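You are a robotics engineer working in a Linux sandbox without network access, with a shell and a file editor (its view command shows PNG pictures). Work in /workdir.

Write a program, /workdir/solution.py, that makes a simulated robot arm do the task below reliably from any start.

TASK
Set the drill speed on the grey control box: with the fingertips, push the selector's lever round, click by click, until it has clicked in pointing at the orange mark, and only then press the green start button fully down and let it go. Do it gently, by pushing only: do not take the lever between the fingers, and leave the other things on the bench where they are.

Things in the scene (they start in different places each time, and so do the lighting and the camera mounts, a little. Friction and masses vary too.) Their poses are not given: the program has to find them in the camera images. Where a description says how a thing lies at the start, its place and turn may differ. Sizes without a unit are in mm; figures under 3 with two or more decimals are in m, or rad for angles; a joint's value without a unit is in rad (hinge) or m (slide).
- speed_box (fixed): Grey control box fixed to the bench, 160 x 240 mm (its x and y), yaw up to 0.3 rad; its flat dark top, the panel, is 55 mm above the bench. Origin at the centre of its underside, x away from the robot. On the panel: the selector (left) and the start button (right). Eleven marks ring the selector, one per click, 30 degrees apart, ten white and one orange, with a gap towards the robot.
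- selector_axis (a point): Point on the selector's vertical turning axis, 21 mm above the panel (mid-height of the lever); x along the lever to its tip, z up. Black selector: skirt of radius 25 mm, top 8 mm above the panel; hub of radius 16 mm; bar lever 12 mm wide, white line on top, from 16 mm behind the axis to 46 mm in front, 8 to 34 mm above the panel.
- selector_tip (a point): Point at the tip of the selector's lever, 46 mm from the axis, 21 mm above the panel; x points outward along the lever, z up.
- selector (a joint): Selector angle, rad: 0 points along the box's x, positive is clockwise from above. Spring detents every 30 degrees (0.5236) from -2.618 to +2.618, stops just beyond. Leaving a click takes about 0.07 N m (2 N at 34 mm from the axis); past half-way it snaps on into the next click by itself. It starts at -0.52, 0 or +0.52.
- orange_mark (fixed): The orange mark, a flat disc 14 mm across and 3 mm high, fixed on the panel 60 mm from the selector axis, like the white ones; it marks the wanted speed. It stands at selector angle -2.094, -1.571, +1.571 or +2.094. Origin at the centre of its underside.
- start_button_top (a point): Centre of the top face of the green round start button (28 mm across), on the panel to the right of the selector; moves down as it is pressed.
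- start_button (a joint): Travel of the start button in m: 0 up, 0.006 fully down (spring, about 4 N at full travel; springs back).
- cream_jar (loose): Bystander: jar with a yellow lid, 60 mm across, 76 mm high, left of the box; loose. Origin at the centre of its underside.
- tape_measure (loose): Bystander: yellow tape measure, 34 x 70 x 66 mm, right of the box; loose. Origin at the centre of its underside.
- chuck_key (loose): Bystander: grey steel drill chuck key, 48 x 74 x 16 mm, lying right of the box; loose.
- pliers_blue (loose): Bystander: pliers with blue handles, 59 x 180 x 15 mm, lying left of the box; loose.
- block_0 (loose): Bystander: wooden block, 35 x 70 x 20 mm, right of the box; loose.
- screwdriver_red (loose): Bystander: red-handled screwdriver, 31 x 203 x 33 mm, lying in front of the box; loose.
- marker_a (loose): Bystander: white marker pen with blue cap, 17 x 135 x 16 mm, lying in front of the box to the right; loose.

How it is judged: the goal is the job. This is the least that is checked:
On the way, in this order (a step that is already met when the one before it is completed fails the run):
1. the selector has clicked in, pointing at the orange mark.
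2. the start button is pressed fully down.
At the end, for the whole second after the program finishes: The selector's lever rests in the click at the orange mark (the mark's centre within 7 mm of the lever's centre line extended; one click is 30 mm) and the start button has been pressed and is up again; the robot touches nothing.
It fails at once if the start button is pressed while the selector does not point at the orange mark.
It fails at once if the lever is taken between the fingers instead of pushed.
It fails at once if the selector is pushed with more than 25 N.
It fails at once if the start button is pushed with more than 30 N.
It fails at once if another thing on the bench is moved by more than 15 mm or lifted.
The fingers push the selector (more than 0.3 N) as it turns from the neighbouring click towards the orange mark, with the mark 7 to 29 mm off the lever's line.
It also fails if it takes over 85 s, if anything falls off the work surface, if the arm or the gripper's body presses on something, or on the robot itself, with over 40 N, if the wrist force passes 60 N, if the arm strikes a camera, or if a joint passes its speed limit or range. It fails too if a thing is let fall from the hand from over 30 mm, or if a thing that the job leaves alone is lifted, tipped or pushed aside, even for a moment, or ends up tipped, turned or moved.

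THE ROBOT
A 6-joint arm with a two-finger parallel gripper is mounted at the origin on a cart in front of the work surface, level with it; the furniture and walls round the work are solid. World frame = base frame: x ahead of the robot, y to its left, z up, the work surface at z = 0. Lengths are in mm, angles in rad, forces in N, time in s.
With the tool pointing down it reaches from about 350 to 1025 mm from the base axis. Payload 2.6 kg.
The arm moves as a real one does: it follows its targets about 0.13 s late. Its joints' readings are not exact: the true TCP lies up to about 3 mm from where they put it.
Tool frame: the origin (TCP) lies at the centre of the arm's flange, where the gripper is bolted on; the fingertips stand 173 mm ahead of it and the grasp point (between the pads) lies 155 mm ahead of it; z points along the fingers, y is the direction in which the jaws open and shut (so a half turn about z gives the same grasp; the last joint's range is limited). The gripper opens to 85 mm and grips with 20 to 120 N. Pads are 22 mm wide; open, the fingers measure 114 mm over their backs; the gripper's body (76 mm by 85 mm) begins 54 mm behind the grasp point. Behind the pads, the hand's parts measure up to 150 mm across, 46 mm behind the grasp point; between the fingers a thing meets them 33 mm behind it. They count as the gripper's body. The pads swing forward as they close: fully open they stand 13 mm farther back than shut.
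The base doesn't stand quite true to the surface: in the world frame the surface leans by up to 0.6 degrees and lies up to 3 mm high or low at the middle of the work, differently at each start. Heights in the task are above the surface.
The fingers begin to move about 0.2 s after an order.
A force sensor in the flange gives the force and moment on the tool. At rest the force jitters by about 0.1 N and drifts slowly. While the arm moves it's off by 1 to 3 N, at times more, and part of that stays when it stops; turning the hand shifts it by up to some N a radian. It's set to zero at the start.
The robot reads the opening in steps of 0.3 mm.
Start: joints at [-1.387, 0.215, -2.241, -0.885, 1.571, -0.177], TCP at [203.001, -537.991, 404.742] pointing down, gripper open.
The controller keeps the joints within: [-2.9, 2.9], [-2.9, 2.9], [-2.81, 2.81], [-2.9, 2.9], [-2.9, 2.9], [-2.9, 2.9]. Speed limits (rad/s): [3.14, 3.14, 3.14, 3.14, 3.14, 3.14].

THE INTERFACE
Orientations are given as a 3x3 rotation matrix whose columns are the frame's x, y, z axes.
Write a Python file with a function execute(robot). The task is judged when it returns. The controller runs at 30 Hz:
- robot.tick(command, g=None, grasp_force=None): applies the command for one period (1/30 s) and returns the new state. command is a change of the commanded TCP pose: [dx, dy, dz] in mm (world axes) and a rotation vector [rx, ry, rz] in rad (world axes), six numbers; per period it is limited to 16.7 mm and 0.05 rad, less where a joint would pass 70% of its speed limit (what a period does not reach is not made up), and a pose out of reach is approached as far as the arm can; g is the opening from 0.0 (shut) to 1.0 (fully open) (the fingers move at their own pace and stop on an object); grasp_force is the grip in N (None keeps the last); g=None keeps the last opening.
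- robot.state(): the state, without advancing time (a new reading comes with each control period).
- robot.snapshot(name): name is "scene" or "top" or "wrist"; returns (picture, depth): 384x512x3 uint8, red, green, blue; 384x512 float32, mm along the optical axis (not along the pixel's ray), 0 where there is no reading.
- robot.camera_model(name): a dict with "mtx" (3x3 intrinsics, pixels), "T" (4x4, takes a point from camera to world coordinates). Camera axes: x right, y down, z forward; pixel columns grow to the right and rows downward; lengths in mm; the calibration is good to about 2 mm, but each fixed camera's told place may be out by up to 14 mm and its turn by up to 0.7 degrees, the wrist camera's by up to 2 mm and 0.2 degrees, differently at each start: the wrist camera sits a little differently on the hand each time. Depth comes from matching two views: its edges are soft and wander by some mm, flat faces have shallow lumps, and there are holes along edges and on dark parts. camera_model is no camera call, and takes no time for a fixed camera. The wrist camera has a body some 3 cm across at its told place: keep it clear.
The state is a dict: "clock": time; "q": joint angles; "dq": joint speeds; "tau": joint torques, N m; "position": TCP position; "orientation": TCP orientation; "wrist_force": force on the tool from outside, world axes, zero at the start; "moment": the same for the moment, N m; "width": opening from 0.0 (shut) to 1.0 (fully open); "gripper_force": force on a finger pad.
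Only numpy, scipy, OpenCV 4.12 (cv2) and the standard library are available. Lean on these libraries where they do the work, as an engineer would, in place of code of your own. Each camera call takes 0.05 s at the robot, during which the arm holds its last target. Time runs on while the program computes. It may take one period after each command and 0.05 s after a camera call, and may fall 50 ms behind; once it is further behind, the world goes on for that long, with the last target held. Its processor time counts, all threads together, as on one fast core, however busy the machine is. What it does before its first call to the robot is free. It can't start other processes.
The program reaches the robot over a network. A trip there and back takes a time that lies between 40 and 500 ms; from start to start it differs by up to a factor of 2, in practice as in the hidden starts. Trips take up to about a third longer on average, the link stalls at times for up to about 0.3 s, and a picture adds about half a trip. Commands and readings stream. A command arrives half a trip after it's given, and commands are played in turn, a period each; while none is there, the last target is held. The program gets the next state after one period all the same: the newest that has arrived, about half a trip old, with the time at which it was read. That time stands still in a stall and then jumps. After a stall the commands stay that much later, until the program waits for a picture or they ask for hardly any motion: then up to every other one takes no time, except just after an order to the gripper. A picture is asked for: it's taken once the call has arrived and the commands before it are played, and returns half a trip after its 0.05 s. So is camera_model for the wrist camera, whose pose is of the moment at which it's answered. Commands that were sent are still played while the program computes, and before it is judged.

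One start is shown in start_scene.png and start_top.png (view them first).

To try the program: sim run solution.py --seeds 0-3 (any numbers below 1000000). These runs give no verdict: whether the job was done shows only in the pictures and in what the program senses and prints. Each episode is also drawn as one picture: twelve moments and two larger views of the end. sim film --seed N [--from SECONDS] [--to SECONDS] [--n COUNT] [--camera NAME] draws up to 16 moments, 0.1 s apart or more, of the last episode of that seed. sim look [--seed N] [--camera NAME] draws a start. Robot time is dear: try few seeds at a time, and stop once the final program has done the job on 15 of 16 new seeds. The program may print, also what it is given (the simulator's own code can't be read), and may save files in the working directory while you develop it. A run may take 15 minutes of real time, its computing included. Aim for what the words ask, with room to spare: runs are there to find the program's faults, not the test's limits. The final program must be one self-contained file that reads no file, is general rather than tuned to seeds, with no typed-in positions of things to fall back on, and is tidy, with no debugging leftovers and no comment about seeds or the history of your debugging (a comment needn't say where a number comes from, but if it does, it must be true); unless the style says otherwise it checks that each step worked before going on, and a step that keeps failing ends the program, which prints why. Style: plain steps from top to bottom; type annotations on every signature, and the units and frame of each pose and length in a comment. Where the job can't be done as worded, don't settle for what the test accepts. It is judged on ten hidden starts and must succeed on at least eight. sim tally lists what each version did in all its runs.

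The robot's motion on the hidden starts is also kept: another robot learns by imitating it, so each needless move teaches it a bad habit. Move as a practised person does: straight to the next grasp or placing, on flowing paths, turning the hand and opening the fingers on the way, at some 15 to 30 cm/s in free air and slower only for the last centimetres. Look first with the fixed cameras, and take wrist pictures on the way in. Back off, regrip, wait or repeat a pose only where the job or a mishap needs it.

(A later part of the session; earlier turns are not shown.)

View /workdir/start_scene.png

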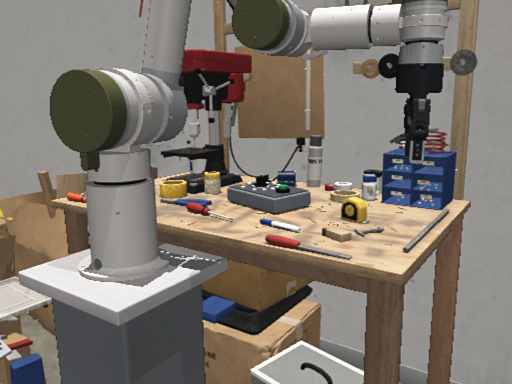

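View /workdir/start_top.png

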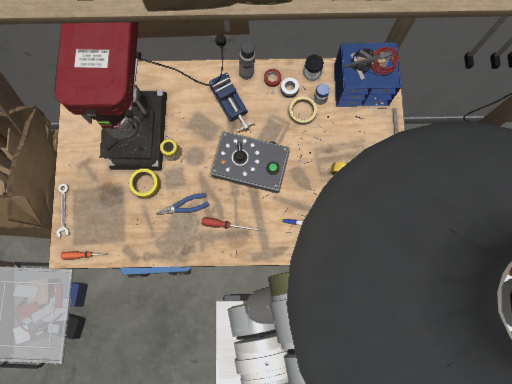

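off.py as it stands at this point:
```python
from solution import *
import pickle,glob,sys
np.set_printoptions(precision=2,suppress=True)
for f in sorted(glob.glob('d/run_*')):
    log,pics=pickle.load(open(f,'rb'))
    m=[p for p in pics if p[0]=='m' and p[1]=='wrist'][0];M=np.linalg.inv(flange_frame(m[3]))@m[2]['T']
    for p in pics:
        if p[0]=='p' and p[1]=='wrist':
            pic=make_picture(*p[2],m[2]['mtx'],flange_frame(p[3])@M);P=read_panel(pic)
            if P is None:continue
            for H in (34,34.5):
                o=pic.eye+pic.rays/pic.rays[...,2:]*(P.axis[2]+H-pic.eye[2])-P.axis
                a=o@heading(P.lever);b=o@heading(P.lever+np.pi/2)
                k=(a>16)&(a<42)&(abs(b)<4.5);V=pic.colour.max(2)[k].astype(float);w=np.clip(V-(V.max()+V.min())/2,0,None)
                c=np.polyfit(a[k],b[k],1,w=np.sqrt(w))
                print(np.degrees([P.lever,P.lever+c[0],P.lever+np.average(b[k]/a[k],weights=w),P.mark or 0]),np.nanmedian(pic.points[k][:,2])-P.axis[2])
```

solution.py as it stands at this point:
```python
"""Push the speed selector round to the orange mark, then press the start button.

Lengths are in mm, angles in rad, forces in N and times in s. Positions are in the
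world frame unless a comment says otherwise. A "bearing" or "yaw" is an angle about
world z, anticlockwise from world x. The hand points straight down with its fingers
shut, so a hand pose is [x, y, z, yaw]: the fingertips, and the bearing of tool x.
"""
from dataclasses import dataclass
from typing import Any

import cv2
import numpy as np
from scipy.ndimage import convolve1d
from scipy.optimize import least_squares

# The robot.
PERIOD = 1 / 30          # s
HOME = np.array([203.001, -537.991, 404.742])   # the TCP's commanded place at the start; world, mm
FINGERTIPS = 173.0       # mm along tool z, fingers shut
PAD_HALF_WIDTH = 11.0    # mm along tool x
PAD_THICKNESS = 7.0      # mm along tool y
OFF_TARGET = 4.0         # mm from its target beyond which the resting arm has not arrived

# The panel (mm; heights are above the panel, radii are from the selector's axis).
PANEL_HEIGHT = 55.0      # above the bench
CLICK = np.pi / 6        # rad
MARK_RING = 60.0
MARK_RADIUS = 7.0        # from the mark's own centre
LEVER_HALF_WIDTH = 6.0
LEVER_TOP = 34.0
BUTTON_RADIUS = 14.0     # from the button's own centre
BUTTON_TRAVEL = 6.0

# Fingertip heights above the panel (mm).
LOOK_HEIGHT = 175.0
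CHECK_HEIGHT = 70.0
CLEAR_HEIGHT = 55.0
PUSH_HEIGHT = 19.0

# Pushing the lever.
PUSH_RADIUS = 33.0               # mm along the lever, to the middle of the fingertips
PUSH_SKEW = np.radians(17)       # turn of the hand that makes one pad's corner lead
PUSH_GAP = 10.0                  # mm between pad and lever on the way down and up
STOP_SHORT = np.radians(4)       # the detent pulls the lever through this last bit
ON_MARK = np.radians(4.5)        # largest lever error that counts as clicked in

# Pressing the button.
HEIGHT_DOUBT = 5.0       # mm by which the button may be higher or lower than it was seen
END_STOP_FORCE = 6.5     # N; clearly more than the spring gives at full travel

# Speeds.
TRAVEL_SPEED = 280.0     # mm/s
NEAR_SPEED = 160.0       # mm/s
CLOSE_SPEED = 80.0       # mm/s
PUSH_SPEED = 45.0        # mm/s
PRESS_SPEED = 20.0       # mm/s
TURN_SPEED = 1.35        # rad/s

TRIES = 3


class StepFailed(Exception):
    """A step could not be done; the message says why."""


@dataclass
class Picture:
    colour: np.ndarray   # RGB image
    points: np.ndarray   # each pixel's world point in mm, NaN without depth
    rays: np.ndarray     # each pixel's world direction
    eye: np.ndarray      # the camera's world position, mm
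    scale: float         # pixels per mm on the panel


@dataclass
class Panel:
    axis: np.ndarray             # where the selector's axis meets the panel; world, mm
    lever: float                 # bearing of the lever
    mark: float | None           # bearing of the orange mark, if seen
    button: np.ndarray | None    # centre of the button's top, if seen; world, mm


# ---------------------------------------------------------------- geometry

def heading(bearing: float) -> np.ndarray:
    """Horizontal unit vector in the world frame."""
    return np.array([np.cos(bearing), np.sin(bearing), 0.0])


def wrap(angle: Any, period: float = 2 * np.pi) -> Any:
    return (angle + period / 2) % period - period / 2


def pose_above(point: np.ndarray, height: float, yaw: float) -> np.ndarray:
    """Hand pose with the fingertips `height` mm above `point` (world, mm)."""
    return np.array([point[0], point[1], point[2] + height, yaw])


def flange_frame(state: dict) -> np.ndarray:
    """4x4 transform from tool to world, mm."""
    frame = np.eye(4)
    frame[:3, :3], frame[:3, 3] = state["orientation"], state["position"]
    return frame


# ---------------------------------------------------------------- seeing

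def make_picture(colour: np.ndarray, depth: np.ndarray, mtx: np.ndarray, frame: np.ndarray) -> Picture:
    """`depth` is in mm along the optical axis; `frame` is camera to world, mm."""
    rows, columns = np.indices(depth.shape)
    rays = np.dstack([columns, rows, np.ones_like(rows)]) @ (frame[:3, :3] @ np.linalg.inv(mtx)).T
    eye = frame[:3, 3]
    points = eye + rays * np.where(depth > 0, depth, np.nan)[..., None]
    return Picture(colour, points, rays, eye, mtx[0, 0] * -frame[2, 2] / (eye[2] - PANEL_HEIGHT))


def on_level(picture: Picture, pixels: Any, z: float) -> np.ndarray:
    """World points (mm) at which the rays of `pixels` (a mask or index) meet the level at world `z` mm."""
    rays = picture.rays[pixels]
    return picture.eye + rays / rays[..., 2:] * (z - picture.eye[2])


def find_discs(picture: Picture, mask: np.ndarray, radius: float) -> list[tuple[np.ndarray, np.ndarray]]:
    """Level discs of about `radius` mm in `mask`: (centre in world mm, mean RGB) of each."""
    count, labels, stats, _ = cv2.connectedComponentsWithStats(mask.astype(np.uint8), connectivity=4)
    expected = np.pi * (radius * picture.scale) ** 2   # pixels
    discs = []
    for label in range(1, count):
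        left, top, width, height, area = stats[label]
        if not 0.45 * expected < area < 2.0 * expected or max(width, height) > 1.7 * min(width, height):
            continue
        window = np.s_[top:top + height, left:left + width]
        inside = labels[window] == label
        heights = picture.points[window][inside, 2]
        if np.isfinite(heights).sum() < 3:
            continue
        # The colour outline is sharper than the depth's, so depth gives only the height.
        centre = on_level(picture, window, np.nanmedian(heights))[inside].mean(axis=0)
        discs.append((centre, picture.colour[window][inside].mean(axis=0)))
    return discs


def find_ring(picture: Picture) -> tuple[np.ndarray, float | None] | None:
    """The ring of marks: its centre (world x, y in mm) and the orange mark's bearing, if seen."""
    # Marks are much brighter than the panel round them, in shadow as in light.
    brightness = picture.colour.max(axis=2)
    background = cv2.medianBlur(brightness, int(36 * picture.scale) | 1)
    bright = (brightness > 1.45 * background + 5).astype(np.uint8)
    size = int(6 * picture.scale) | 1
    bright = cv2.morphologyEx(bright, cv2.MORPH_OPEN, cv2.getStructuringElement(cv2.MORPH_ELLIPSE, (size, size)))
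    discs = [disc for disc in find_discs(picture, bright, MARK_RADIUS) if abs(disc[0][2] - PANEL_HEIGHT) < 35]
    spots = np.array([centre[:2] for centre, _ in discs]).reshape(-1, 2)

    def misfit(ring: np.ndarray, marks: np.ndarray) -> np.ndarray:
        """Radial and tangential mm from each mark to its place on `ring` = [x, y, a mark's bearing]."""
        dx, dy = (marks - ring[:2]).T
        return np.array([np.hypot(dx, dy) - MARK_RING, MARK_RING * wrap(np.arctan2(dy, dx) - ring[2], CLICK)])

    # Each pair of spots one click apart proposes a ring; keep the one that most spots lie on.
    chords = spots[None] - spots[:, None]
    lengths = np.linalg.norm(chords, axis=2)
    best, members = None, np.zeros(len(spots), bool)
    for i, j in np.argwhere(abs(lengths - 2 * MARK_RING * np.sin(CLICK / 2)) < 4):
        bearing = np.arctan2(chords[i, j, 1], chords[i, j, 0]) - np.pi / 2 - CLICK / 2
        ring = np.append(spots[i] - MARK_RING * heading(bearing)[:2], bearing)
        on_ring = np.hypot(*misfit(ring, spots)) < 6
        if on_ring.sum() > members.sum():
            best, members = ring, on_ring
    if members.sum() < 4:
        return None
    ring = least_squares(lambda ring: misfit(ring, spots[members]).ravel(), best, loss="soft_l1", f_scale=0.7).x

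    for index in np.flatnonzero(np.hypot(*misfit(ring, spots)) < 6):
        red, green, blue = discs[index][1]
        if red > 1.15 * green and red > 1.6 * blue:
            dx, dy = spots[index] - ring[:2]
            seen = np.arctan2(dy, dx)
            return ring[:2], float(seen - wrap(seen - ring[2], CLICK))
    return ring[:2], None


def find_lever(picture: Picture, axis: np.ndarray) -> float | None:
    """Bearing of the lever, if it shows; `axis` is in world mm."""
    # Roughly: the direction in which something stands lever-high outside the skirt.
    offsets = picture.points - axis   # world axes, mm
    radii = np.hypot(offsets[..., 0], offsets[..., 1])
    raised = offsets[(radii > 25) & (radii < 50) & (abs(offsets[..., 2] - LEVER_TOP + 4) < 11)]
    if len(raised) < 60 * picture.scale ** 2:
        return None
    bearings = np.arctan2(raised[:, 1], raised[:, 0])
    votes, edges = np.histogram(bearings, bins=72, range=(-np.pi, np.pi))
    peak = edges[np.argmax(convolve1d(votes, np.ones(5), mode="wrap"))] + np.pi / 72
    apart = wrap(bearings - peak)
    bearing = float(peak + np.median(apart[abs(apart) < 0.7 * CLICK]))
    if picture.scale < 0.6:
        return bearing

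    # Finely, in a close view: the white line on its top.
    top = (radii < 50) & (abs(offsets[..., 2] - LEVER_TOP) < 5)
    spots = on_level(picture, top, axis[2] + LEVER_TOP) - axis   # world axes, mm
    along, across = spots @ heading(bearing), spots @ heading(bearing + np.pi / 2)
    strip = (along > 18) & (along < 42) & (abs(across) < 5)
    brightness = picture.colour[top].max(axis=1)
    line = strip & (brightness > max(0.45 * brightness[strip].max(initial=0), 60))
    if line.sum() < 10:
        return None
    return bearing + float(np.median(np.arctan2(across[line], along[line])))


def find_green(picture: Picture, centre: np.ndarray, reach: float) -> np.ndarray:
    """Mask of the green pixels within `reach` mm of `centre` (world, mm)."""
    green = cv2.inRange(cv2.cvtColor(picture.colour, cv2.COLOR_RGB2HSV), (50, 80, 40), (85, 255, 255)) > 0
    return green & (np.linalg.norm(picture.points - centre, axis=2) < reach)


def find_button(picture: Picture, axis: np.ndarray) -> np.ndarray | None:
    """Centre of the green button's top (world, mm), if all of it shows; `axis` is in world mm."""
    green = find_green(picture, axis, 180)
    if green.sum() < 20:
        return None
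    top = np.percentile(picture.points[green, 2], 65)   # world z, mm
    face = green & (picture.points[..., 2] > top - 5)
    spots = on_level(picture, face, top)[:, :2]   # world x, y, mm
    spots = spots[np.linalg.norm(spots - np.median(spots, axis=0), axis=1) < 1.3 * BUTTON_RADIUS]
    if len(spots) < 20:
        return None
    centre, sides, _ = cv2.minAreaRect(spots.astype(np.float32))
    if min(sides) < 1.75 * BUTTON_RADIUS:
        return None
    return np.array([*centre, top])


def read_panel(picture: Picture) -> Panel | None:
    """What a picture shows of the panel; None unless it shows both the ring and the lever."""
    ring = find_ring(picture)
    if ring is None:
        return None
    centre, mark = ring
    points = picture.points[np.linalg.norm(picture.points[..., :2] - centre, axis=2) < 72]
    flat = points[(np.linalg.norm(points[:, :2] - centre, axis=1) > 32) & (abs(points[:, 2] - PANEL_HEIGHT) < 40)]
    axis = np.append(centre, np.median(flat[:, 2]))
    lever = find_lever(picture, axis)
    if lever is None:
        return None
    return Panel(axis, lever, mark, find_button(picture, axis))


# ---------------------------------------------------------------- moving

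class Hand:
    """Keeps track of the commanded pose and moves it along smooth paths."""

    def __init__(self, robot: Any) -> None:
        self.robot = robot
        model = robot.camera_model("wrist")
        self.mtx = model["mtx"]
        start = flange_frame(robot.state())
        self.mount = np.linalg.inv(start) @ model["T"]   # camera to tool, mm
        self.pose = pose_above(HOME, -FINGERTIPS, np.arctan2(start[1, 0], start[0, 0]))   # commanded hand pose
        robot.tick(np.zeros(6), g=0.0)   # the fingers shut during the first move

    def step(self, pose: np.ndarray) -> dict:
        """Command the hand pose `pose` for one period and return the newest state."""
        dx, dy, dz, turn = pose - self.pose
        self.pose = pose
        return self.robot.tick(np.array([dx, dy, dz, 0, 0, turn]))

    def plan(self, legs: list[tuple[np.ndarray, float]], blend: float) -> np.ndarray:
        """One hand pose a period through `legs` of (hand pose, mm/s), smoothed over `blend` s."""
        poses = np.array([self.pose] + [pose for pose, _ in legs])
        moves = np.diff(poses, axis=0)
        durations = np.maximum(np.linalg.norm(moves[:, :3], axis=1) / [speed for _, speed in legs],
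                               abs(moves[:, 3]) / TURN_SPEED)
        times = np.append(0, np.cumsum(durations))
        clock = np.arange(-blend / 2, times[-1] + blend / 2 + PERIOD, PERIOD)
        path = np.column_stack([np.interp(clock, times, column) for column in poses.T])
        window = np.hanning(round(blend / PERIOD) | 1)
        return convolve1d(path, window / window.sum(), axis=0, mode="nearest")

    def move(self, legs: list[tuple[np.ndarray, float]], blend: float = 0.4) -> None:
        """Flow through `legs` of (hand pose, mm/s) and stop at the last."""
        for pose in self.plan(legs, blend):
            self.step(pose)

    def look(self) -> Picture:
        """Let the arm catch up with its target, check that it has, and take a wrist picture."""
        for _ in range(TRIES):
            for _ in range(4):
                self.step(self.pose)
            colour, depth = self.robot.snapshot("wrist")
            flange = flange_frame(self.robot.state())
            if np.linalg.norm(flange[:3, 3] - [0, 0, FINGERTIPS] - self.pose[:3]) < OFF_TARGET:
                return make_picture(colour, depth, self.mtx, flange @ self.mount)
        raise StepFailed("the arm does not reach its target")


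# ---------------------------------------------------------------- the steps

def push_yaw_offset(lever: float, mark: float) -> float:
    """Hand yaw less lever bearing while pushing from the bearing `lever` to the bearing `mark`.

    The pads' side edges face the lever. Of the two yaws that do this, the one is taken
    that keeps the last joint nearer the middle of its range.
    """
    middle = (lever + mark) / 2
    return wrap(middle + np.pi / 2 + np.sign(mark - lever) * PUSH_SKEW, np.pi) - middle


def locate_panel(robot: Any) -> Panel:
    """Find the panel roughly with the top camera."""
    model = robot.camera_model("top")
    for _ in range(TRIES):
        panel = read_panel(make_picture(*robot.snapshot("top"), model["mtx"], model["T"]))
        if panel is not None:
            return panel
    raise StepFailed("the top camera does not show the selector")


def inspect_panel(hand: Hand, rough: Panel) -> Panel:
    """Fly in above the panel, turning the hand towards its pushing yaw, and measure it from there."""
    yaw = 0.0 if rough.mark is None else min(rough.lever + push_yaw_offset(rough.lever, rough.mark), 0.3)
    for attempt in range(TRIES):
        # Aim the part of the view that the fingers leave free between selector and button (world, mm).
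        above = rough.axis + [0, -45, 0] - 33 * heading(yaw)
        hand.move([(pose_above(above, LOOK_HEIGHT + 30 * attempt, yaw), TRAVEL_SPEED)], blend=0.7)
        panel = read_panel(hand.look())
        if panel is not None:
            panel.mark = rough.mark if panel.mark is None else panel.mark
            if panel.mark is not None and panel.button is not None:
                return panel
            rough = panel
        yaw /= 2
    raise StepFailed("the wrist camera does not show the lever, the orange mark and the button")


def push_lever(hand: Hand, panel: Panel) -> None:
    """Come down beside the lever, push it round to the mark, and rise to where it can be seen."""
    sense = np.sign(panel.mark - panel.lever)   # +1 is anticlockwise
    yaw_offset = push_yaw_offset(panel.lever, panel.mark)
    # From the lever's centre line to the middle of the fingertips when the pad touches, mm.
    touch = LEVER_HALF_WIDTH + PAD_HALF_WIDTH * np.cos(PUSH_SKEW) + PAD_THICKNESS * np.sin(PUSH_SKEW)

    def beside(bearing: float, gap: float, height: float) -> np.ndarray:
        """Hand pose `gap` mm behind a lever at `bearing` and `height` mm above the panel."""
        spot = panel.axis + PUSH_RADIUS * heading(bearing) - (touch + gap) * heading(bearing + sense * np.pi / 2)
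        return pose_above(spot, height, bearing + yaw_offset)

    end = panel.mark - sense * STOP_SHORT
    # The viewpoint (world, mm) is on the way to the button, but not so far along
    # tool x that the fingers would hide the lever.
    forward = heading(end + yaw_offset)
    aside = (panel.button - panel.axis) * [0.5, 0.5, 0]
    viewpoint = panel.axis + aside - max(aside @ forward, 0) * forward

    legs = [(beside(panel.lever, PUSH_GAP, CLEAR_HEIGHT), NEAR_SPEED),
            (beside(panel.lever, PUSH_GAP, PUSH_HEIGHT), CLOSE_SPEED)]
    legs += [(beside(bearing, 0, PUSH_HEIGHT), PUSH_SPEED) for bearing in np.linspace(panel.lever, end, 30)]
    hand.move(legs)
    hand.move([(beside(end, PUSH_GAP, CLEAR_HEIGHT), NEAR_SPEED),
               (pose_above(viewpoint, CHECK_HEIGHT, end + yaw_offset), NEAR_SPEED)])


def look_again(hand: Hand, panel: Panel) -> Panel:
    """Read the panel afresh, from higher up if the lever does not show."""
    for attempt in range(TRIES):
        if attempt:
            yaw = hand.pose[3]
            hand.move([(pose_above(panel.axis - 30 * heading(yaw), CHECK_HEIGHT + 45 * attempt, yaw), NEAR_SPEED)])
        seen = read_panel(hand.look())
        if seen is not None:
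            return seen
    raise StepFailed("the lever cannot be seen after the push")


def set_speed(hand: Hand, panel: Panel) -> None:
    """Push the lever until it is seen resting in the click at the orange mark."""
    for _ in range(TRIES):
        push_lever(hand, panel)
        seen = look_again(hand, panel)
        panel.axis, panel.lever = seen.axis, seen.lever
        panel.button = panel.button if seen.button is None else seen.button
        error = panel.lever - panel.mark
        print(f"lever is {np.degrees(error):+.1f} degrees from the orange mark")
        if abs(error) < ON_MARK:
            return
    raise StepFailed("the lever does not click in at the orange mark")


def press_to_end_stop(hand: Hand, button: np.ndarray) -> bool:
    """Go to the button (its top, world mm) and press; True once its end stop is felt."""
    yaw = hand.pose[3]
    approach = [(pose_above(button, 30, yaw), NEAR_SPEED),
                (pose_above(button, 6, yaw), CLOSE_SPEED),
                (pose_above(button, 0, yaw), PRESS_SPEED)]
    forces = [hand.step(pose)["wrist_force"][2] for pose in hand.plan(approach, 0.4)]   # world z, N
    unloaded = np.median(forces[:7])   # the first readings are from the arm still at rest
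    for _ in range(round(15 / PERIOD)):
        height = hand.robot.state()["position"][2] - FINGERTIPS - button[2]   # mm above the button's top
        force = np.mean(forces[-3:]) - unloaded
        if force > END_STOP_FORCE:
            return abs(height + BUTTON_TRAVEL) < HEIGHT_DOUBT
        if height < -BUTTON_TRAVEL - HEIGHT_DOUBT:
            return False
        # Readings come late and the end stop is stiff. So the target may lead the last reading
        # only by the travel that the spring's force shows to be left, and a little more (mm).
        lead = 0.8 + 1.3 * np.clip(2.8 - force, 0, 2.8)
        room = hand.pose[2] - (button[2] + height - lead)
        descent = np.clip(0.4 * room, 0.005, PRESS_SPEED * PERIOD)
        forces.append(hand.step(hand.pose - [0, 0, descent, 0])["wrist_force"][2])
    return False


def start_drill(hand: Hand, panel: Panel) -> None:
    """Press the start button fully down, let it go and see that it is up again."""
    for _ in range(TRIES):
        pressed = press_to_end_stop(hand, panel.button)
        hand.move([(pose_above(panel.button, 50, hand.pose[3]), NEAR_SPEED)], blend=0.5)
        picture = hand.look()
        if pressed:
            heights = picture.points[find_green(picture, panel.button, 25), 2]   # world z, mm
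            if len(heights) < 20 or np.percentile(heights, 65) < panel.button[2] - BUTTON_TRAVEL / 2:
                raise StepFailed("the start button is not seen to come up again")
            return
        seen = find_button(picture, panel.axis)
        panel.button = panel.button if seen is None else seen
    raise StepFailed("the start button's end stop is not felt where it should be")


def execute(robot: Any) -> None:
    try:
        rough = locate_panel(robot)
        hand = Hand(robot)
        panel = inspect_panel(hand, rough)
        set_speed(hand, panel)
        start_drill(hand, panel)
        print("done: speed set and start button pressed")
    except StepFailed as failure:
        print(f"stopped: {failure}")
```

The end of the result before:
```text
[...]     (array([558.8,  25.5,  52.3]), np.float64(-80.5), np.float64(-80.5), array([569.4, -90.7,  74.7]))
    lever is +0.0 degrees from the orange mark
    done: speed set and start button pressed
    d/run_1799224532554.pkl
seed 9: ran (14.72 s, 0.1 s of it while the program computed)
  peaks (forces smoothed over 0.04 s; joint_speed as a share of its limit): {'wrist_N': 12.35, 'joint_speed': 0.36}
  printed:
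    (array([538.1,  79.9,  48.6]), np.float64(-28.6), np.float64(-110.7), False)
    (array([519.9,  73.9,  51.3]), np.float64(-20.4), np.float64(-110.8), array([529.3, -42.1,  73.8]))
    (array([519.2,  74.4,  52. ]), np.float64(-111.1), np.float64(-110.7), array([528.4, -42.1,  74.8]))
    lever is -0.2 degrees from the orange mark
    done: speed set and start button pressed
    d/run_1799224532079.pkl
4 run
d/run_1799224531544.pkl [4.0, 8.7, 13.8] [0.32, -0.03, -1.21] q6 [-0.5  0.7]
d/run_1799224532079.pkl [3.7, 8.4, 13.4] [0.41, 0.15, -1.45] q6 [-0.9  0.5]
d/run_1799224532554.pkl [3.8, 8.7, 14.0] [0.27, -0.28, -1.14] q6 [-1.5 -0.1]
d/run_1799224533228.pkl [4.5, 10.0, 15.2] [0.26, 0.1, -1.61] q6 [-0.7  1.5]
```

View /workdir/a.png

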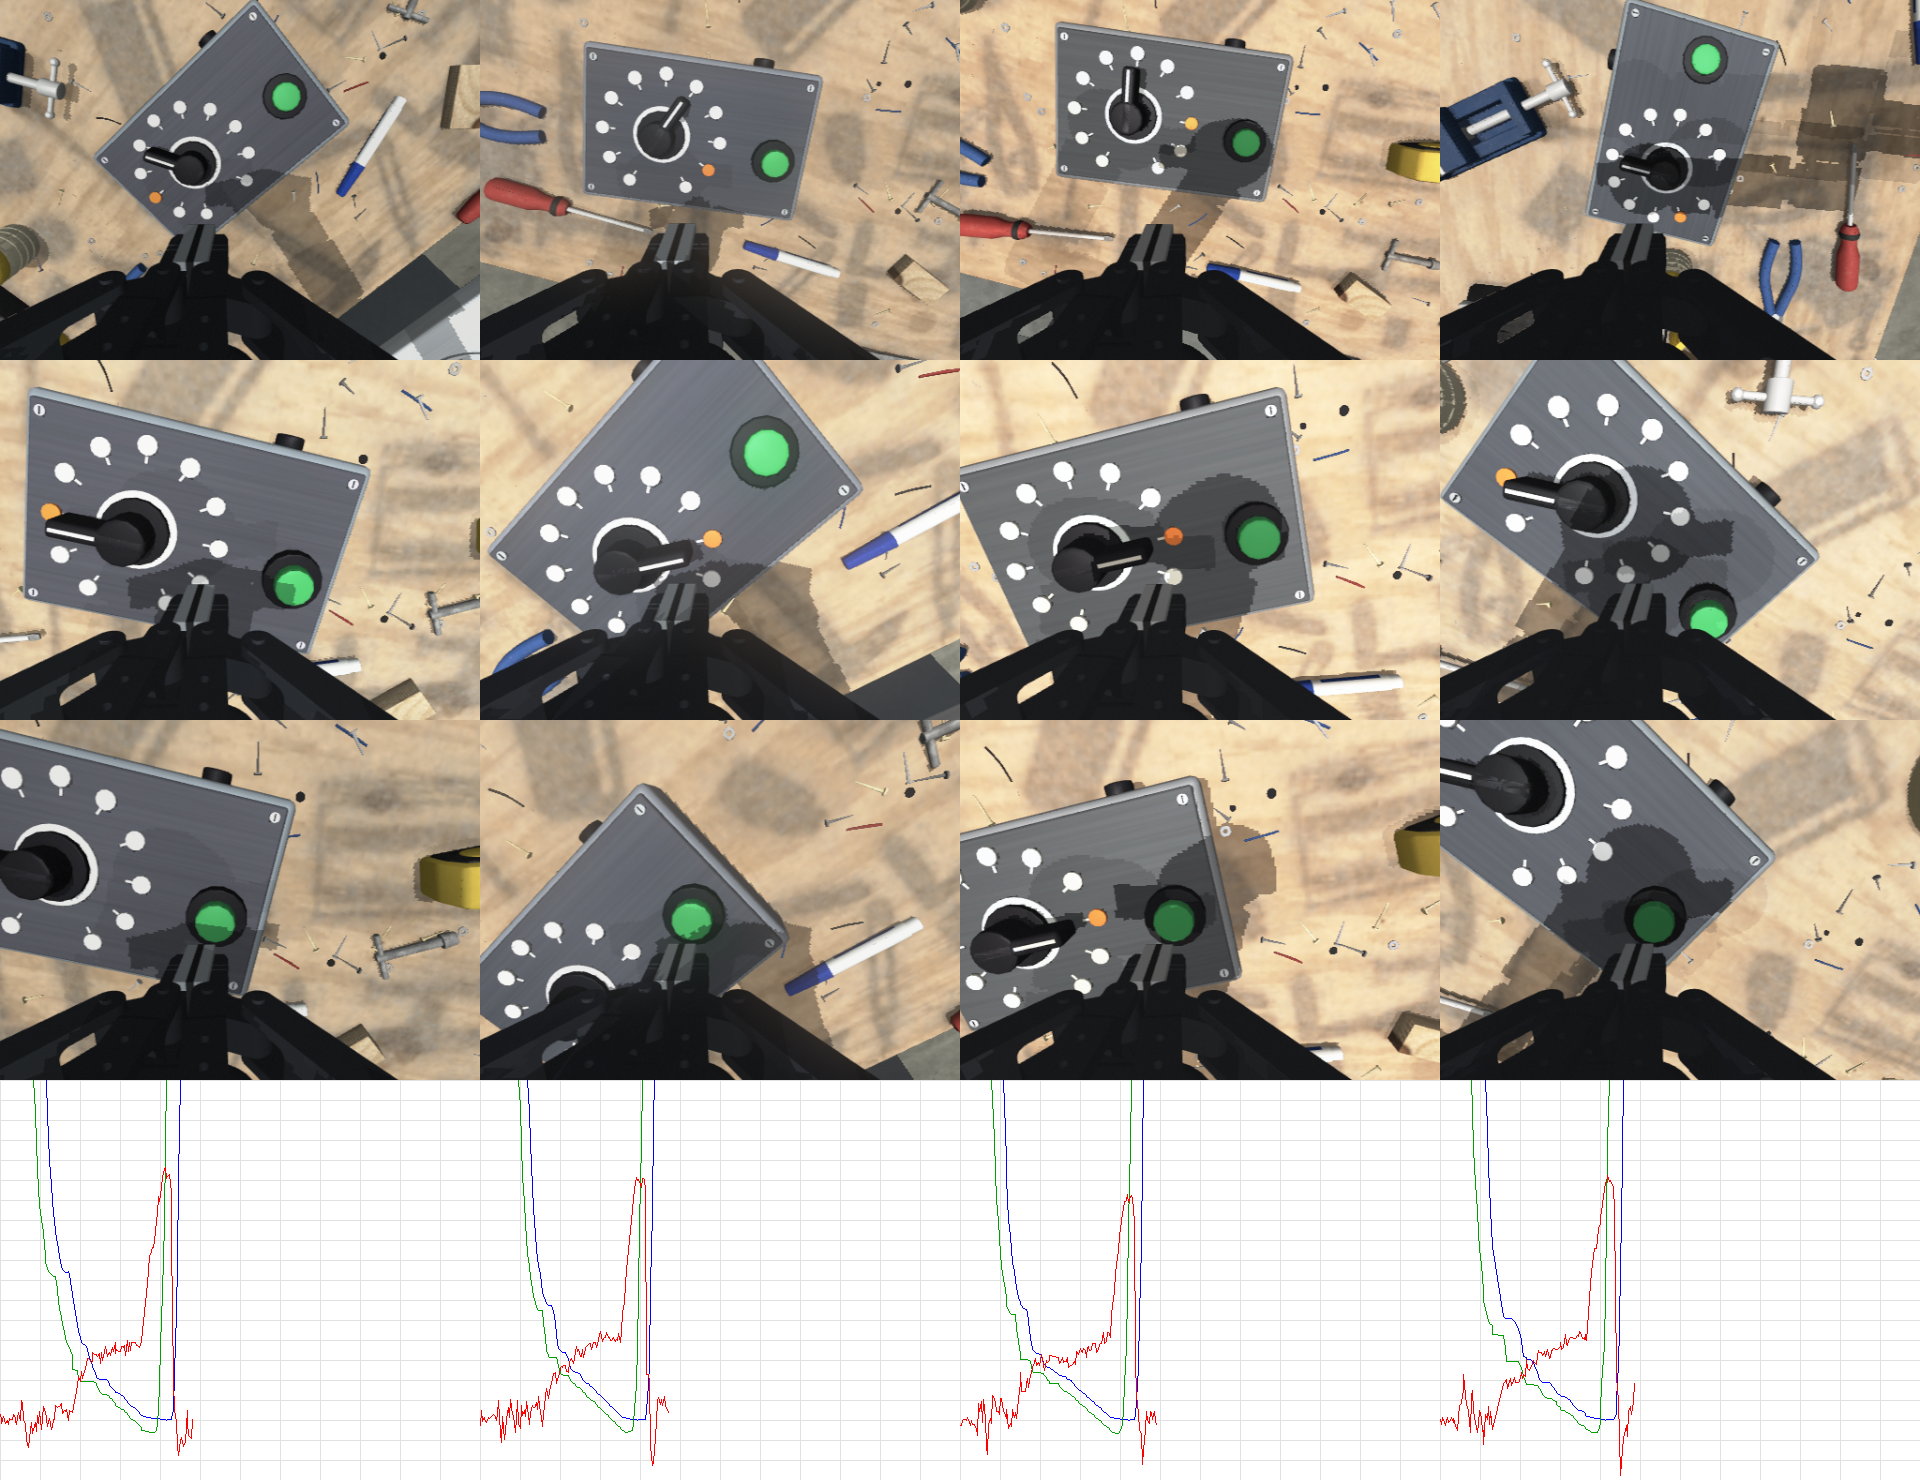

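```bash
cd /workdir; cat > off.py <<'E'
import solution as S
from solution import *
import pickle,glob,sys
np.set_printoptions(precision=2,suppress=True)
od=S.find_discs;last=[]
def fd(*a):
    last[:]=od(*a);return last
S.find_discs=fd
for f in sorted(glob.glob('d/run_*')):
    log,pics=pickle.load(open(f,'rb'))
    m=[p for p in pics if p[0]=='m' and p[1]=='wrist'][0];M=np.linalg.inv(flange_frame(m[3]))@m[2]['T'];o=[]
    for p in [p for p in pics if p[0]=='p'][:3]:
        pic=make_picture(*p[2],m[2]['mtx'],flange_frame(p[3])@M) if p[1]=='wrist' else make_picture(*p[2],pics[0][2]['mtx'],pics[0][2]['T'])
        P=read_panel(pic)
        c=sorted([c for x,c in last if abs(np.linalg.norm((x-P.axis)[:2])-60)<6],key=lambda c:-c[0]/c[2])
        o.append('n=%d r/g %.2f r/b %.2f next %.2f'%(len(c),c[0][0]/c[0][1],c[0][0]/c[0][2],c[1][0]/c[1][2]))
    print(' | '.join(o))
E
python3 off.py
cat solution.py wrap.txt - > dbg2.py <<'E'
_push=push_lever;_n=[0]
def push_lever(h,p):
    global STOP_SHORT
    STOP_SHORT=np.radians(4)-(CLICK if _n[0]==0 else 0);_n[0]+=1
    _push(h,p)
E
sim run dbg2.py --seeds 10; sim film --seed 10 --from 4 --to 16 --n 16 --camera wrist
```

```text
n=11 r/g 1.64 r/b 2.79 next 1.00 | n=12 r/g 1.61 r/b 2.98 next 0.99 | n=11 r/g 1.75 r/b 3.28 next 1.00
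n=11 r/g 1.71 r/b 3.16 next 1.03 | n=11 r/g 1.77 r/b 3.25 next 1.04 | n=8 r/g 0.98 r/b 1.06 next 1.02
n=11 r/g 1.62 r/b 2.66 next 1.00 | n=11 r/g 1.79 r/b 3.29 next 1.03 | n=9 r/g 1.80 r/b 3.34 next 1.03
n=11 r/g 1.47 r/b 2.93 next 0.98 | n=10 r/g 1.01 r/b 1.02 next 1.02 | n=10 r/g 1.41 r/b 2.86 next 1.02
n=11 r/g 1.67 r/b 2.83 next 1.01 | n=11 r/g 1.48 r/b 2.68 next 1.00 | n=10 r/g 1.18 r/b 2.14 next 1.00
n=11 r/g 1.44 r/b 2.72 next 0.97 | n=13 r/g 1.39 r/b 2.59 next 1.03 | n=10 r/g 1.41 r/b 2.70 next 1.01
n=11 r/g 1.32 r/b 2.37 next 1.00 | n=11 r/g 1.53 r/b 3.13 next 1.01 | n=11 r/g 1.38 r/b 2.90 next 1.00
n=11 r/g 1.29 r/b 2.23 next 1.00 | n=11 r/g 1.55 r/b 2.71 next 1.01 | n=10 r/g 1.33 r/b 2.39 next 1.02
n=11 r/g 1.40 r/b 2.83 next 0.97 | n=12 r/g 1.25 r/b 2.42 next 1.10 | n=12 r/g 1.83 r/b 3.53 next 1.08
n=11 r/g 1.48 r/b 2.80 next 0.99 | n=11 r/g 1.48 r/b 2.91 next 1.00 | n=11 r/g 1.32 r/b 2.66 next 1.00
seed 10: ran (18.46 s, 0.05 s of it while the program computed)
  peaks (forces smoothed over 0.04 s; joint_speed as a share of its limit): {'wrist_N': 13.79, 'joint_speed': 0.37}
  printed:
    (array([558.8,  90.1,  57. ]), np.float64(8.5), np.float64(-102.0), False)
    (array([557.2,  82.5,  52.9]), np.float64(5.1), np.float64(-102.5), array([523.1, -28.3,  74.7]))
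    (array([558.8,  84.4,  53.1]), np.float64(-132.3), np.float64(-102.2), array([524.7, -26.8,  75.2]))
    lever is -29.9 degrees from the orange mark
    (array([558. ,  83.4,  53.6]), np.float64(-102.3), np.float64(-102.3), array([524.9, -27.3,  75.5]))
    lever is +0.2 degrees from the orange mark
    done: speed set and start button pressed
    d/run_1799224581122.pkl
seed 10 drawn, picture: /workdir/pics/film_14_10.png
1 run
picture: /workdir/pics/part_0_10.png
```

View /workdir/pics/part_0_10.png

```bash
cd /workdir; python3 - <<'E'
s=open('solution.py').read()
a="""        red, green, blue = discs[index][1]
        if red > 1.15 * green and red > 1.6 * blue:
"""
assert a in s
s=s.replace(a,"""        red, _, blue = discs[index][1]
        if red > 1.6 * blue:
""")
open('solution.py','w').write(s)
E
cat solution.py
```

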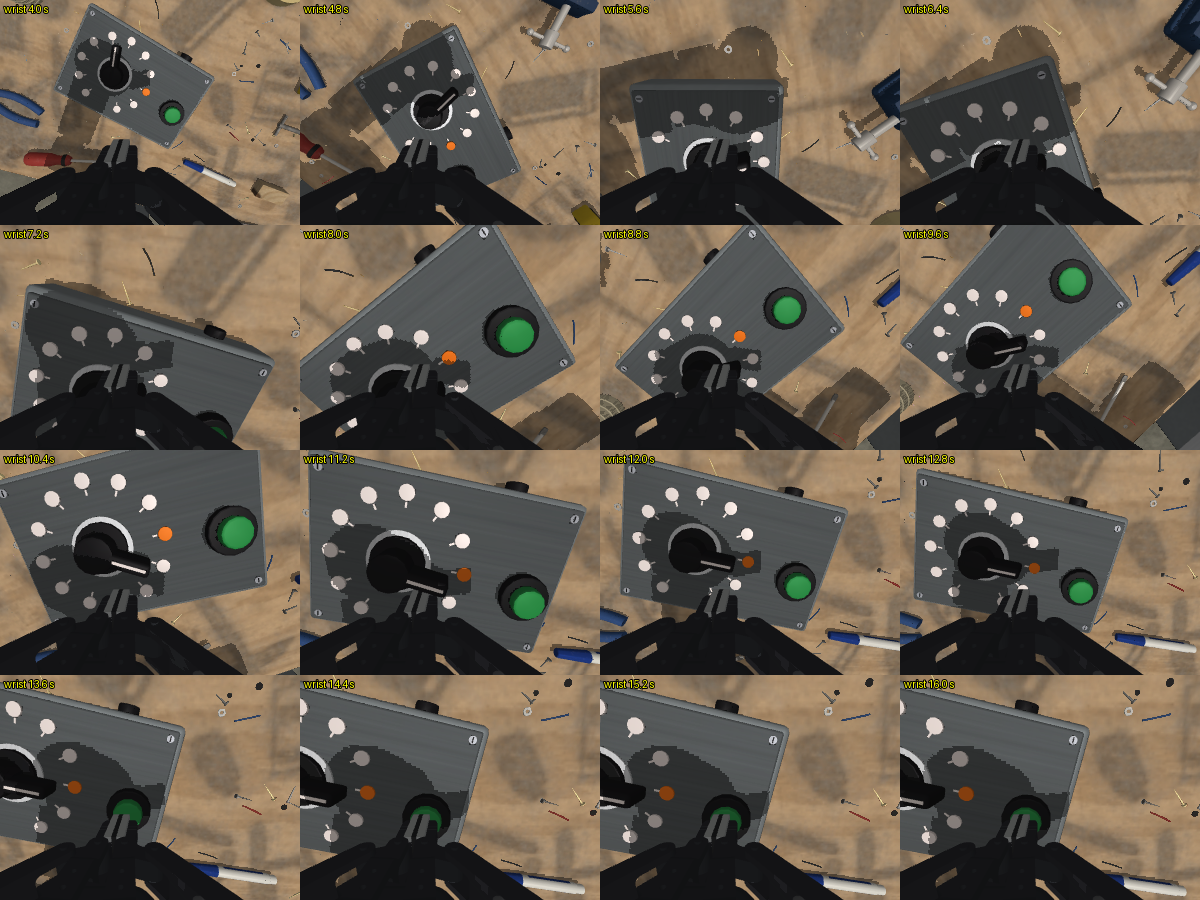

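```text
"""Push the speed selector round to the orange mark, then press the start button.

Lengths are in mm, angles in rad, forces in N and times in s. Positions are in the
world frame unless a comment says otherwise. A "bearing" or "yaw" is an angle about
world z, anticlockwise from world x. The hand points straight down with its fingers
shut, so a hand pose is [x, y, z, yaw]: the fingertips, and the bearing of tool x.
"""
from dataclasses import dataclass
from typing import Any

import cv2
import numpy as np
from scipy.ndimage import convolve1d
from scipy.optimize import least_squares

# The robot.
PERIOD = 1 / 30          # s
HOME = np.array([203.001, -537.991, 404.742])   # the TCP's commanded place at the start; world, mm
FINGERTIPS = 173.0       # mm along tool z, fingers shut
PAD_HALF_WIDTH = 11.0    # mm along tool x
PAD_THICKNESS = 7.0      # mm along tool y
OFF_TARGET = 4.0         # mm from its target beyond which the resting arm has not arrived

# The panel (mm; heights are above the panel, radii are from the selector's axis).
PANEL_HEIGHT = 55.0      # above the bench
CLICK = np.pi / 6        # rad
MARK_RING = 60.0
MARK_RADIUS = 7.0        # from the mark's own centre
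LEVER_HALF_WIDTH = 6.0
LEVER_TOP = 34.0
BUTTON_RADIUS = 14.0     # from the button's own centre
BUTTON_TRAVEL = 6.0

# Fingertip heights above the panel (mm).
LOOK_HEIGHT = 175.0
CHECK_HEIGHT = 70.0
CLEAR_HEIGHT = 55.0
PUSH_HEIGHT = 19.0

# Pushing the lever.
PUSH_RADIUS = 33.0               # mm along the lever, to the middle of the fingertips
PUSH_SKEW = np.radians(17)       # turn of the hand that makes one pad's corner lead
PUSH_GAP = 10.0                  # mm between pad and lever on the way down and up
STOP_SHORT = np.radians(4)       # the detent pulls the lever through this last bit
ON_MARK = np.radians(4.5)        # largest lever error that counts as clicked in

# Pressing the button.
HEIGHT_DOUBT = 5.0       # mm by which the button may be higher or lower than it was seen
END_STOP_FORCE = 6.5     # N; clearly more than the spring gives at full travel

# Speeds.
TRAVEL_SPEED = 280.0     # mm/s
NEAR_SPEED = 160.0       # mm/s
CLOSE_SPEED = 80.0       # mm/s
PUSH_SPEED = 45.0        # mm/s
PRESS_SPEED = 20.0       # mm/s
TURN_SPEED = 1.35        # rad/s

TRIES = 3


class StepFailed(Exception):
    """A step could not be done; the message says why."""


@dataclass
class Picture:
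    colour: np.ndarray   # RGB image
    points: np.ndarray   # each pixel's world point in mm, NaN without depth
    rays: np.ndarray     # each pixel's world direction
    eye: np.ndarray      # the camera's world position, mm
    scale: float         # pixels per mm on the panel


@dataclass
class Panel:
    axis: np.ndarray             # where the selector's axis meets the panel; world, mm
    lever: float                 # bearing of the lever
    mark: float | None           # bearing of the orange mark, if seen
    button: np.ndarray | None    # centre of the button's top, if seen; world, mm


# ---------------------------------------------------------------- geometry

def heading(bearing: float) -> np.ndarray:
    """Horizontal unit vector in the world frame."""
    return np.array([np.cos(bearing), np.sin(bearing), 0.0])


def wrap(angle: Any, period: float = 2 * np.pi) -> Any:
    return (angle + period / 2) % period - period / 2


def pose_above(point: np.ndarray, height: float, yaw: float) -> np.ndarray:
    """Hand pose with the fingertips `height` mm above `point` (world, mm)."""
    return np.array([point[0], point[1], point[2] + height, yaw])


def flange_frame(state: dict) -> np.ndarray:
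    """4x4 transform from tool to world, mm."""
    frame = np.eye(4)
    frame[:3, :3], frame[:3, 3] = state["orientation"], state["position"]
    return frame


# ---------------------------------------------------------------- seeing

def make_picture(colour: np.ndarray, depth: np.ndarray, mtx: np.ndarray, frame: np.ndarray) -> Picture:
    """`depth` is in mm along the optical axis; `frame` is camera to world, mm."""
    rows, columns = np.indices(depth.shape)
    rays = np.dstack([columns, rows, np.ones_like(rows)]) @ (frame[:3, :3] @ np.linalg.inv(mtx)).T
    eye = frame[:3, 3]
    points = eye + rays * np.where(depth > 0, depth, np.nan)[..., None]
    return Picture(colour, points, rays, eye, mtx[0, 0] * -frame[2, 2] / (eye[2] - PANEL_HEIGHT))


def on_level(picture: Picture, pixels: Any, z: float) -> np.ndarray:
    """World points (mm) at which the rays of `pixels` (a mask or index) meet the level at world `z` mm."""
    rays = picture.rays[pixels]
    return picture.eye + rays / rays[..., 2:] * (z - picture.eye[2])


def find_discs(picture: Picture, mask: np.ndarray, radius: float) -> list[tuple[np.ndarray, np.ndarray]]:
    """Level discs of about `radius` mm in `mask`: (centre in world mm, mean RGB) of each."""
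    count, labels, stats, _ = cv2.connectedComponentsWithStats(mask.astype(np.uint8), connectivity=4)
    expected = np.pi * (radius * picture.scale) ** 2   # pixels
    discs = []
    for label in range(1, count):
        left, top, width, height, area = stats[label]
        if not 0.45 * expected < area < 2.0 * expected or max(width, height) > 1.7 * min(width, height):
            continue
        window = np.s_[top:top + height, left:left + width]
        inside = labels[window] == label
        heights = picture.points[window][inside, 2]
        if np.isfinite(heights).sum() < 3:
            continue
        # The colour outline is sharper than the depth's, so depth gives only the height.
        centre = on_level(picture, window, np.nanmedian(heights))[inside].mean(axis=0)
        discs.append((centre, picture.colour[window][inside].mean(axis=0)))
    return discs


def find_ring(picture: Picture) -> tuple[np.ndarray, float | None] | None:
    """The ring of marks: its centre (world x, y in mm) and the orange mark's bearing, if seen."""
    # Marks are much brighter than the panel round them, in shadow as in light.
    brightness = picture.colour.max(axis=2)
    background = cv2.medianBlur(brightness, int(36 * picture.scale) | 1)
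    bright = (brightness > 1.45 * background + 5).astype(np.uint8)
    size = int(6 * picture.scale) | 1
    bright = cv2.morphologyEx(bright, cv2.MORPH_OPEN, cv2.getStructuringElement(cv2.MORPH_ELLIPSE, (size, size)))
    discs = [disc for disc in find_discs(picture, bright, MARK_RADIUS) if abs(disc[0][2] - PANEL_HEIGHT) < 35]
    spots = np.array([centre[:2] for centre, _ in discs]).reshape(-1, 2)

    def misfit(ring: np.ndarray, marks: np.ndarray) -> np.ndarray:
        """Radial and tangential mm from each mark to its place on `ring` = [x, y, a mark's bearing]."""
        dx, dy = (marks - ring[:2]).T
        return np.array([np.hypot(dx, dy) - MARK_RING, MARK_RING * wrap(np.arctan2(dy, dx) - ring[2], CLICK)])

    # Each pair of spots one click apart proposes a ring; keep the one that most spots lie on.
    chords = spots[None] - spots[:, None]
    lengths = np.linalg.norm(chords, axis=2)
    best, members = None, np.zeros(len(spots), bool)
    for i, j in np.argwhere(abs(lengths - 2 * MARK_RING * np.sin(CLICK / 2)) < 4):
        bearing = np.arctan2(chords[i, j, 1], chords[i, j, 0]) - np.pi / 2 - CLICK / 2
        ring = np.append(spots[i] - MARK_RING * heading(bearing)[:2], bearing)
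        on_ring = np.hypot(*misfit(ring, spots)) < 6
        if on_ring.sum() > members.sum():
            best, members = ring, on_ring
    if members.sum() < 4:
        return None
    ring = least_squares(lambda ring: misfit(ring, spots[members]).ravel(), best, loss="soft_l1", f_scale=0.7).x

    for index in np.flatnonzero(np.hypot(*misfit(ring, spots)) < 6):
        red, _, blue = discs[index][1]
        if red > 1.6 * blue:
            dx, dy = spots[index] - ring[:2]
            seen = np.arctan2(dy, dx)
            return ring[:2], float(seen - wrap(seen - ring[2], CLICK))
    return ring[:2], None


def find_lever(picture: Picture, axis: np.ndarray) -> float | None:
    """Bearing of the lever, if it shows; `axis` is in world mm."""
    # Roughly: the direction in which something stands lever-high outside the skirt.
    offsets = picture.points - axis   # world axes, mm
    radii = np.hypot(offsets[..., 0], offsets[..., 1])
    raised = offsets[(radii > 25) & (radii < 50) & (abs(offsets[..., 2] - LEVER_TOP + 4) < 11)]
    if len(raised) < 60 * picture.scale ** 2:
        return None
    bearings = np.arctan2(raised[:, 1], raised[:, 0])
    votes, edges = np.histogram(bearings, bins=72, range=(-np.pi, np.pi))
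    peak = edges[np.argmax(convolve1d(votes, np.ones(5), mode="wrap"))] + np.pi / 72
    apart = wrap(bearings - peak)
    bearing = float(peak + np.median(apart[abs(apart) < 0.7 * CLICK]))
    if picture.scale < 0.6:
        return bearing

    # Finely, in a close view: the white line on its top.
    top = (radii < 50) & (abs(offsets[..., 2] - LEVER_TOP) < 5)
    spots = on_level(picture, top, axis[2] + LEVER_TOP) - axis   # world axes, mm
    along, across = spots @ heading(bearing), spots @ heading(bearing + np.pi / 2)
    strip = (along > 18) & (along < 42) & (abs(across) < 5)
    brightness = picture.colour[top].max(axis=1)
    line = strip & (brightness > max(0.45 * brightness[strip].max(initial=0), 60))
    if line.sum() < 10:
        return None
    return bearing + float(np.median(np.arctan2(across[line], along[line])))


def find_green(picture: Picture, centre: np.ndarray, reach: float) -> np.ndarray:
    """Mask of the green pixels within `reach` mm of `centre` (world, mm)."""
    green = cv2.inRange(cv2.cvtColor(picture.colour, cv2.COLOR_RGB2HSV), (50, 80, 40), (85, 255, 255)) > 0
    return green & (np.linalg.norm(picture.points - centre, axis=2) < reach)


def find_button(picture: Picture, axis: np.ndarray) -> np.ndarray | None:
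    """Centre of the green button's top (world, mm), if all of it shows; `axis` is in world mm."""
    green = find_green(picture, axis, 180)
    if green.sum() < 20:
        return None
    top = np.percentile(picture.points[green, 2], 65)   # world z, mm
    face = green & (picture.points[..., 2] > top - 5)
    spots = on_level(picture, face, top)[:, :2]   # world x, y, mm
    spots = spots[np.linalg.norm(spots - np.median(spots, axis=0), axis=1) < 1.3 * BUTTON_RADIUS]
    if len(spots) < 20:
        return None
    centre, sides, _ = cv2.minAreaRect(spots.astype(np.float32))
    if min(sides) < 1.75 * BUTTON_RADIUS:
        return None
    return np.array([*centre, top])


def read_panel(picture: Picture) -> Panel | None:
    """What a picture shows of the panel; None unless it shows both the ring and the lever."""
    ring = find_ring(picture)
    if ring is None:
        return None
    centre, mark = ring
    points = picture.points[np.linalg.norm(picture.points[..., :2] - centre, axis=2) < 72]
    flat = points[(np.linalg.norm(points[:, :2] - centre, axis=1) > 32) & (abs(points[:, 2] - PANEL_HEIGHT) < 40)]
    axis = np.append(centre, np.median(flat[:, 2]))
    lever = find_lever(picture, axis)
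    if lever is None:
        return None
    return Panel(axis, lever, mark, find_button(picture, axis))


# ---------------------------------------------------------------- moving

class Hand:
    """Keeps track of the commanded pose and moves it along smooth paths."""

    def __init__(self, robot: Any) -> None:
        self.robot = robot
        model = robot.camera_model("wrist")
        self.mtx = model["mtx"]
        start = flange_frame(robot.state())
        self.mount = np.linalg.inv(start) @ model["T"]   # camera to tool, mm
        self.pose = pose_above(HOME, -FINGERTIPS, np.arctan2(start[1, 0], start[0, 0]))   # commanded hand pose
        robot.tick(np.zeros(6), g=0.0)   # the fingers shut during the first move

    def step(self, pose: np.ndarray) -> dict:
        """Command the hand pose `pose` for one period and return the newest state."""
        dx, dy, dz, turn = pose - self.pose
        self.pose = pose
        return self.robot.tick(np.array([dx, dy, dz, 0, 0, turn]))

    def plan(self, legs: list[tuple[np.ndarray, float]], blend: float) -> np.ndarray:
        """One hand pose a period through `legs` of (hand pose, mm/s), smoothed over `blend` s."""
        poses = np.array([self.pose] + [pose for pose, _ in legs])
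        moves = np.diff(poses, axis=0)
        durations = np.maximum(np.linalg.norm(moves[:, :3], axis=1) / [speed for _, speed in legs],
                               abs(moves[:, 3]) / TURN_SPEED)
        times = np.append(0, np.cumsum(durations))
        clock = np.arange(-blend / 2, times[-1] + blend / 2 + PERIOD, PERIOD)
        path = np.column_stack([np.interp(clock, times, column) for column in poses.T])
        window = np.hanning(round(blend / PERIOD) | 1)
        return convolve1d(path, window / window.sum(), axis=0, mode="nearest")

    def move(self, legs: list[tuple[np.ndarray, float]], blend: float = 0.4) -> None:
        """Flow through `legs` of (hand pose, mm/s) and stop at the last."""
        for pose in self.plan(legs, blend):
            self.step(pose)

    def look(self) -> Picture:
        """Let the arm catch up with its target, check that it has, and take a wrist picture."""
        for _ in range(TRIES):
            for _ in range(4):
                self.step(self.pose)
            colour, depth = self.robot.snapshot("wrist")
            flange = flange_frame(self.robot.state())
            if np.linalg.norm(flange[:3, 3] - [0, 0, FINGERTIPS] - self.pose[:3]) < OFF_TARGET:
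                return make_picture(colour, depth, self.mtx, flange @ self.mount)
        raise StepFailed("the arm does not reach its target")


# ---------------------------------------------------------------- the steps

def push_yaw_offset(lever: float, mark: float) -> float:
    """Hand yaw less lever bearing while pushing from the bearing `lever` to the bearing `mark`.

    The pads' side edges face the lever. Of the two yaws that do this, the one is taken
    that keeps the last joint nearer the middle of its range.
    """
    middle = (lever + mark) / 2
    return wrap(middle + np.pi / 2 + np.sign(mark - lever) * PUSH_SKEW, np.pi) - middle


def locate_panel(robot: Any) -> Panel:
    """Find the panel roughly with the top camera."""
    model = robot.camera_model("top")
    for _ in range(TRIES):
        panel = read_panel(make_picture(*robot.snapshot("top"), model["mtx"], model["T"]))
        if panel is not None:
            return panel
    raise StepFailed("the top camera does not show the selector")


def inspect_panel(hand: Hand, rough: Panel) -> Panel:
    """Fly in above the panel, turning the hand towards its pushing yaw, and measure it from there."""
    yaw = 0.0 if rough.mark is None else min(rough.lever + push_yaw_offset(rough.lever, rough.mark), 0.3)
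    for attempt in range(TRIES):
        # Aim the part of the view that the fingers leave free between selector and button (world, mm).
        above = rough.axis + [0, -45, 0] - 33 * heading(yaw)
        hand.move([(pose_above(above, LOOK_HEIGHT + 30 * attempt, yaw), TRAVEL_SPEED)], blend=0.7)
        panel = read_panel(hand.look())
        if panel is not None:
            panel.mark = rough.mark if panel.mark is None else panel.mark
            if panel.mark is not None and panel.button is not None:
                return panel
            rough = panel
        yaw /= 2
    raise StepFailed("the wrist camera does not show the lever, the orange mark and the button")


def push_lever(hand: Hand, panel: Panel) -> None:
    """Come down beside the lever, push it round to the mark, and rise to where it can be seen."""
    sense = np.sign(panel.mark - panel.lever)   # +1 is anticlockwise
    yaw_offset = push_yaw_offset(panel.lever, panel.mark)
    # From the lever's centre line to the middle of the fingertips when the pad touches, mm.
    touch = LEVER_HALF_WIDTH + PAD_HALF_WIDTH * np.cos(PUSH_SKEW) + PAD_THICKNESS * np.sin(PUSH_SKEW)

    def beside(bearing: float, gap: float, height: float) -> np.ndarray:
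        """Hand pose `gap` mm behind a lever at `bearing` and `height` mm above the panel."""
        spot = panel.axis + PUSH_RADIUS * heading(bearing) - (touch + gap) * heading(bearing + sense * np.pi / 2)
        return pose_above(spot, height, bearing + yaw_offset)

    end = panel.mark - sense * STOP_SHORT
    # The viewpoint (world, mm) is on the way to the button, but not so far along
    # tool x that the fingers would hide the lever.
    forward = heading(end + yaw_offset)
    aside = (panel.button - panel.axis) * [0.5, 0.5, 0]
    viewpoint = panel.axis + aside - max(aside @ forward, 0) * forward

    legs = [(beside(panel.lever, PUSH_GAP, CLEAR_HEIGHT), NEAR_SPEED),
            (beside(panel.lever, PUSH_GAP, PUSH_HEIGHT), CLOSE_SPEED)]
    legs += [(beside(bearing, 0, PUSH_HEIGHT), PUSH_SPEED) for bearing in np.linspace(panel.lever, end, 30)]
    hand.move(legs)
    hand.move([(beside(end, PUSH_GAP, CLEAR_HEIGHT), NEAR_SPEED),
               (pose_above(viewpoint, CHECK_HEIGHT, end + yaw_offset), NEAR_SPEED)])


def look_again(hand: Hand, panel: Panel) -> Panel:
    """Read the panel afresh, from higher up if the lever does not show."""
    for attempt in range(TRIES):
        if attempt:
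            yaw = hand.pose[3]
            hand.move([(pose_above(panel.axis - 30 * heading(yaw), CHECK_HEIGHT + 45 * attempt, yaw), NEAR_SPEED)])
        seen = read_panel(hand.look())
        if seen is not None:
            return seen
    raise StepFailed("the lever cannot be seen after the push")


def set_speed(hand: Hand, panel: Panel) -> None:
    """Push the lever until it is seen resting in the click at the orange mark."""
    for _ in range(TRIES):
        push_lever(hand, panel)
        seen = look_again(hand, panel)
        panel.axis, panel.lever = seen.axis, seen.lever
        panel.button = panel.button if seen.button is None else seen.button
        error = panel.lever - panel.mark
        print(f"lever is {np.degrees(error):+.1f} degrees from the orange mark")
        if abs(error) < ON_MARK:
            return
    raise StepFailed("the lever does not click in at the orange mark")


def press_to_end_stop(hand: Hand, button: np.ndarray) -> bool:
    """Go to the button (its top, world mm) and press; True once its end stop is felt."""
    yaw = hand.pose[3]
    approach = [(pose_above(button, 30, yaw), NEAR_SPEED),
                (pose_above(button, 6, yaw), CLOSE_SPEED),
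                (pose_above(button, 0, yaw), PRESS_SPEED)]
    forces = [hand.step(pose)["wrist_force"][2] for pose in hand.plan(approach, 0.4)]   # world z, N
    unloaded = np.median(forces[:7])   # the first readings are from the arm still at rest
    for _ in range(round(15 / PERIOD)):
        height = hand.robot.state()["position"][2] - FINGERTIPS - button[2]   # mm above the button's top
        force = np.mean(forces[-3:]) - unloaded
        if force > END_STOP_FORCE:
            return abs(height + BUTTON_TRAVEL) < HEIGHT_DOUBT
        if height < -BUTTON_TRAVEL - HEIGHT_DOUBT:
            return False
        # Readings come late and the end stop is stiff. So the target may lead the last reading
        # only by the travel that the spring's force shows to be left, and a little more (mm).
        lead = 0.8 + 1.3 * np.clip(2.8 - force, 0, 2.8)
        room = hand.pose[2] - (button[2] + height - lead)
        descent = np.clip(0.4 * room, 0.005, PRESS_SPEED * PERIOD)
        forces.append(hand.step(hand.pose - [0, 0, descent, 0])["wrist_force"][2])
    return False


def start_drill(hand: Hand, panel: Panel) -> None:
    """Press the start button fully down, let it go and see that it is up again."""
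    for _ in range(TRIES):
        pressed = press_to_end_stop(hand, panel.button)
        hand.move([(pose_above(panel.button, 50, hand.pose[3]), NEAR_SPEED)], blend=0.5)
        picture = hand.look()
        if pressed:
            heights = picture.points[find_green(picture, panel.button, 25), 2]   # world z, mm
            if len(heights) < 20 or np.percentile(heights, 65) < panel.button[2] - BUTTON_TRAVEL / 2:
                raise StepFailed("the start button is not seen to come up again")
            return
        seen = find_button(picture, panel.axis)
        panel.button = panel.button if seen is None else seen
    raise StepFailed("the start button's end stop is not felt where it should be")


def execute(robot: Any) -> None:
    try:
        rough = locate_panel(robot)
        hand = Hand(robot)
        panel = inspect_panel(hand, rough)
        set_speed(hand, panel)
        start_drill(hand, panel)
        print("done: speed set and start button pressed")
    except StepFailed as failure:
        print(f"stopped: {failure}")
```

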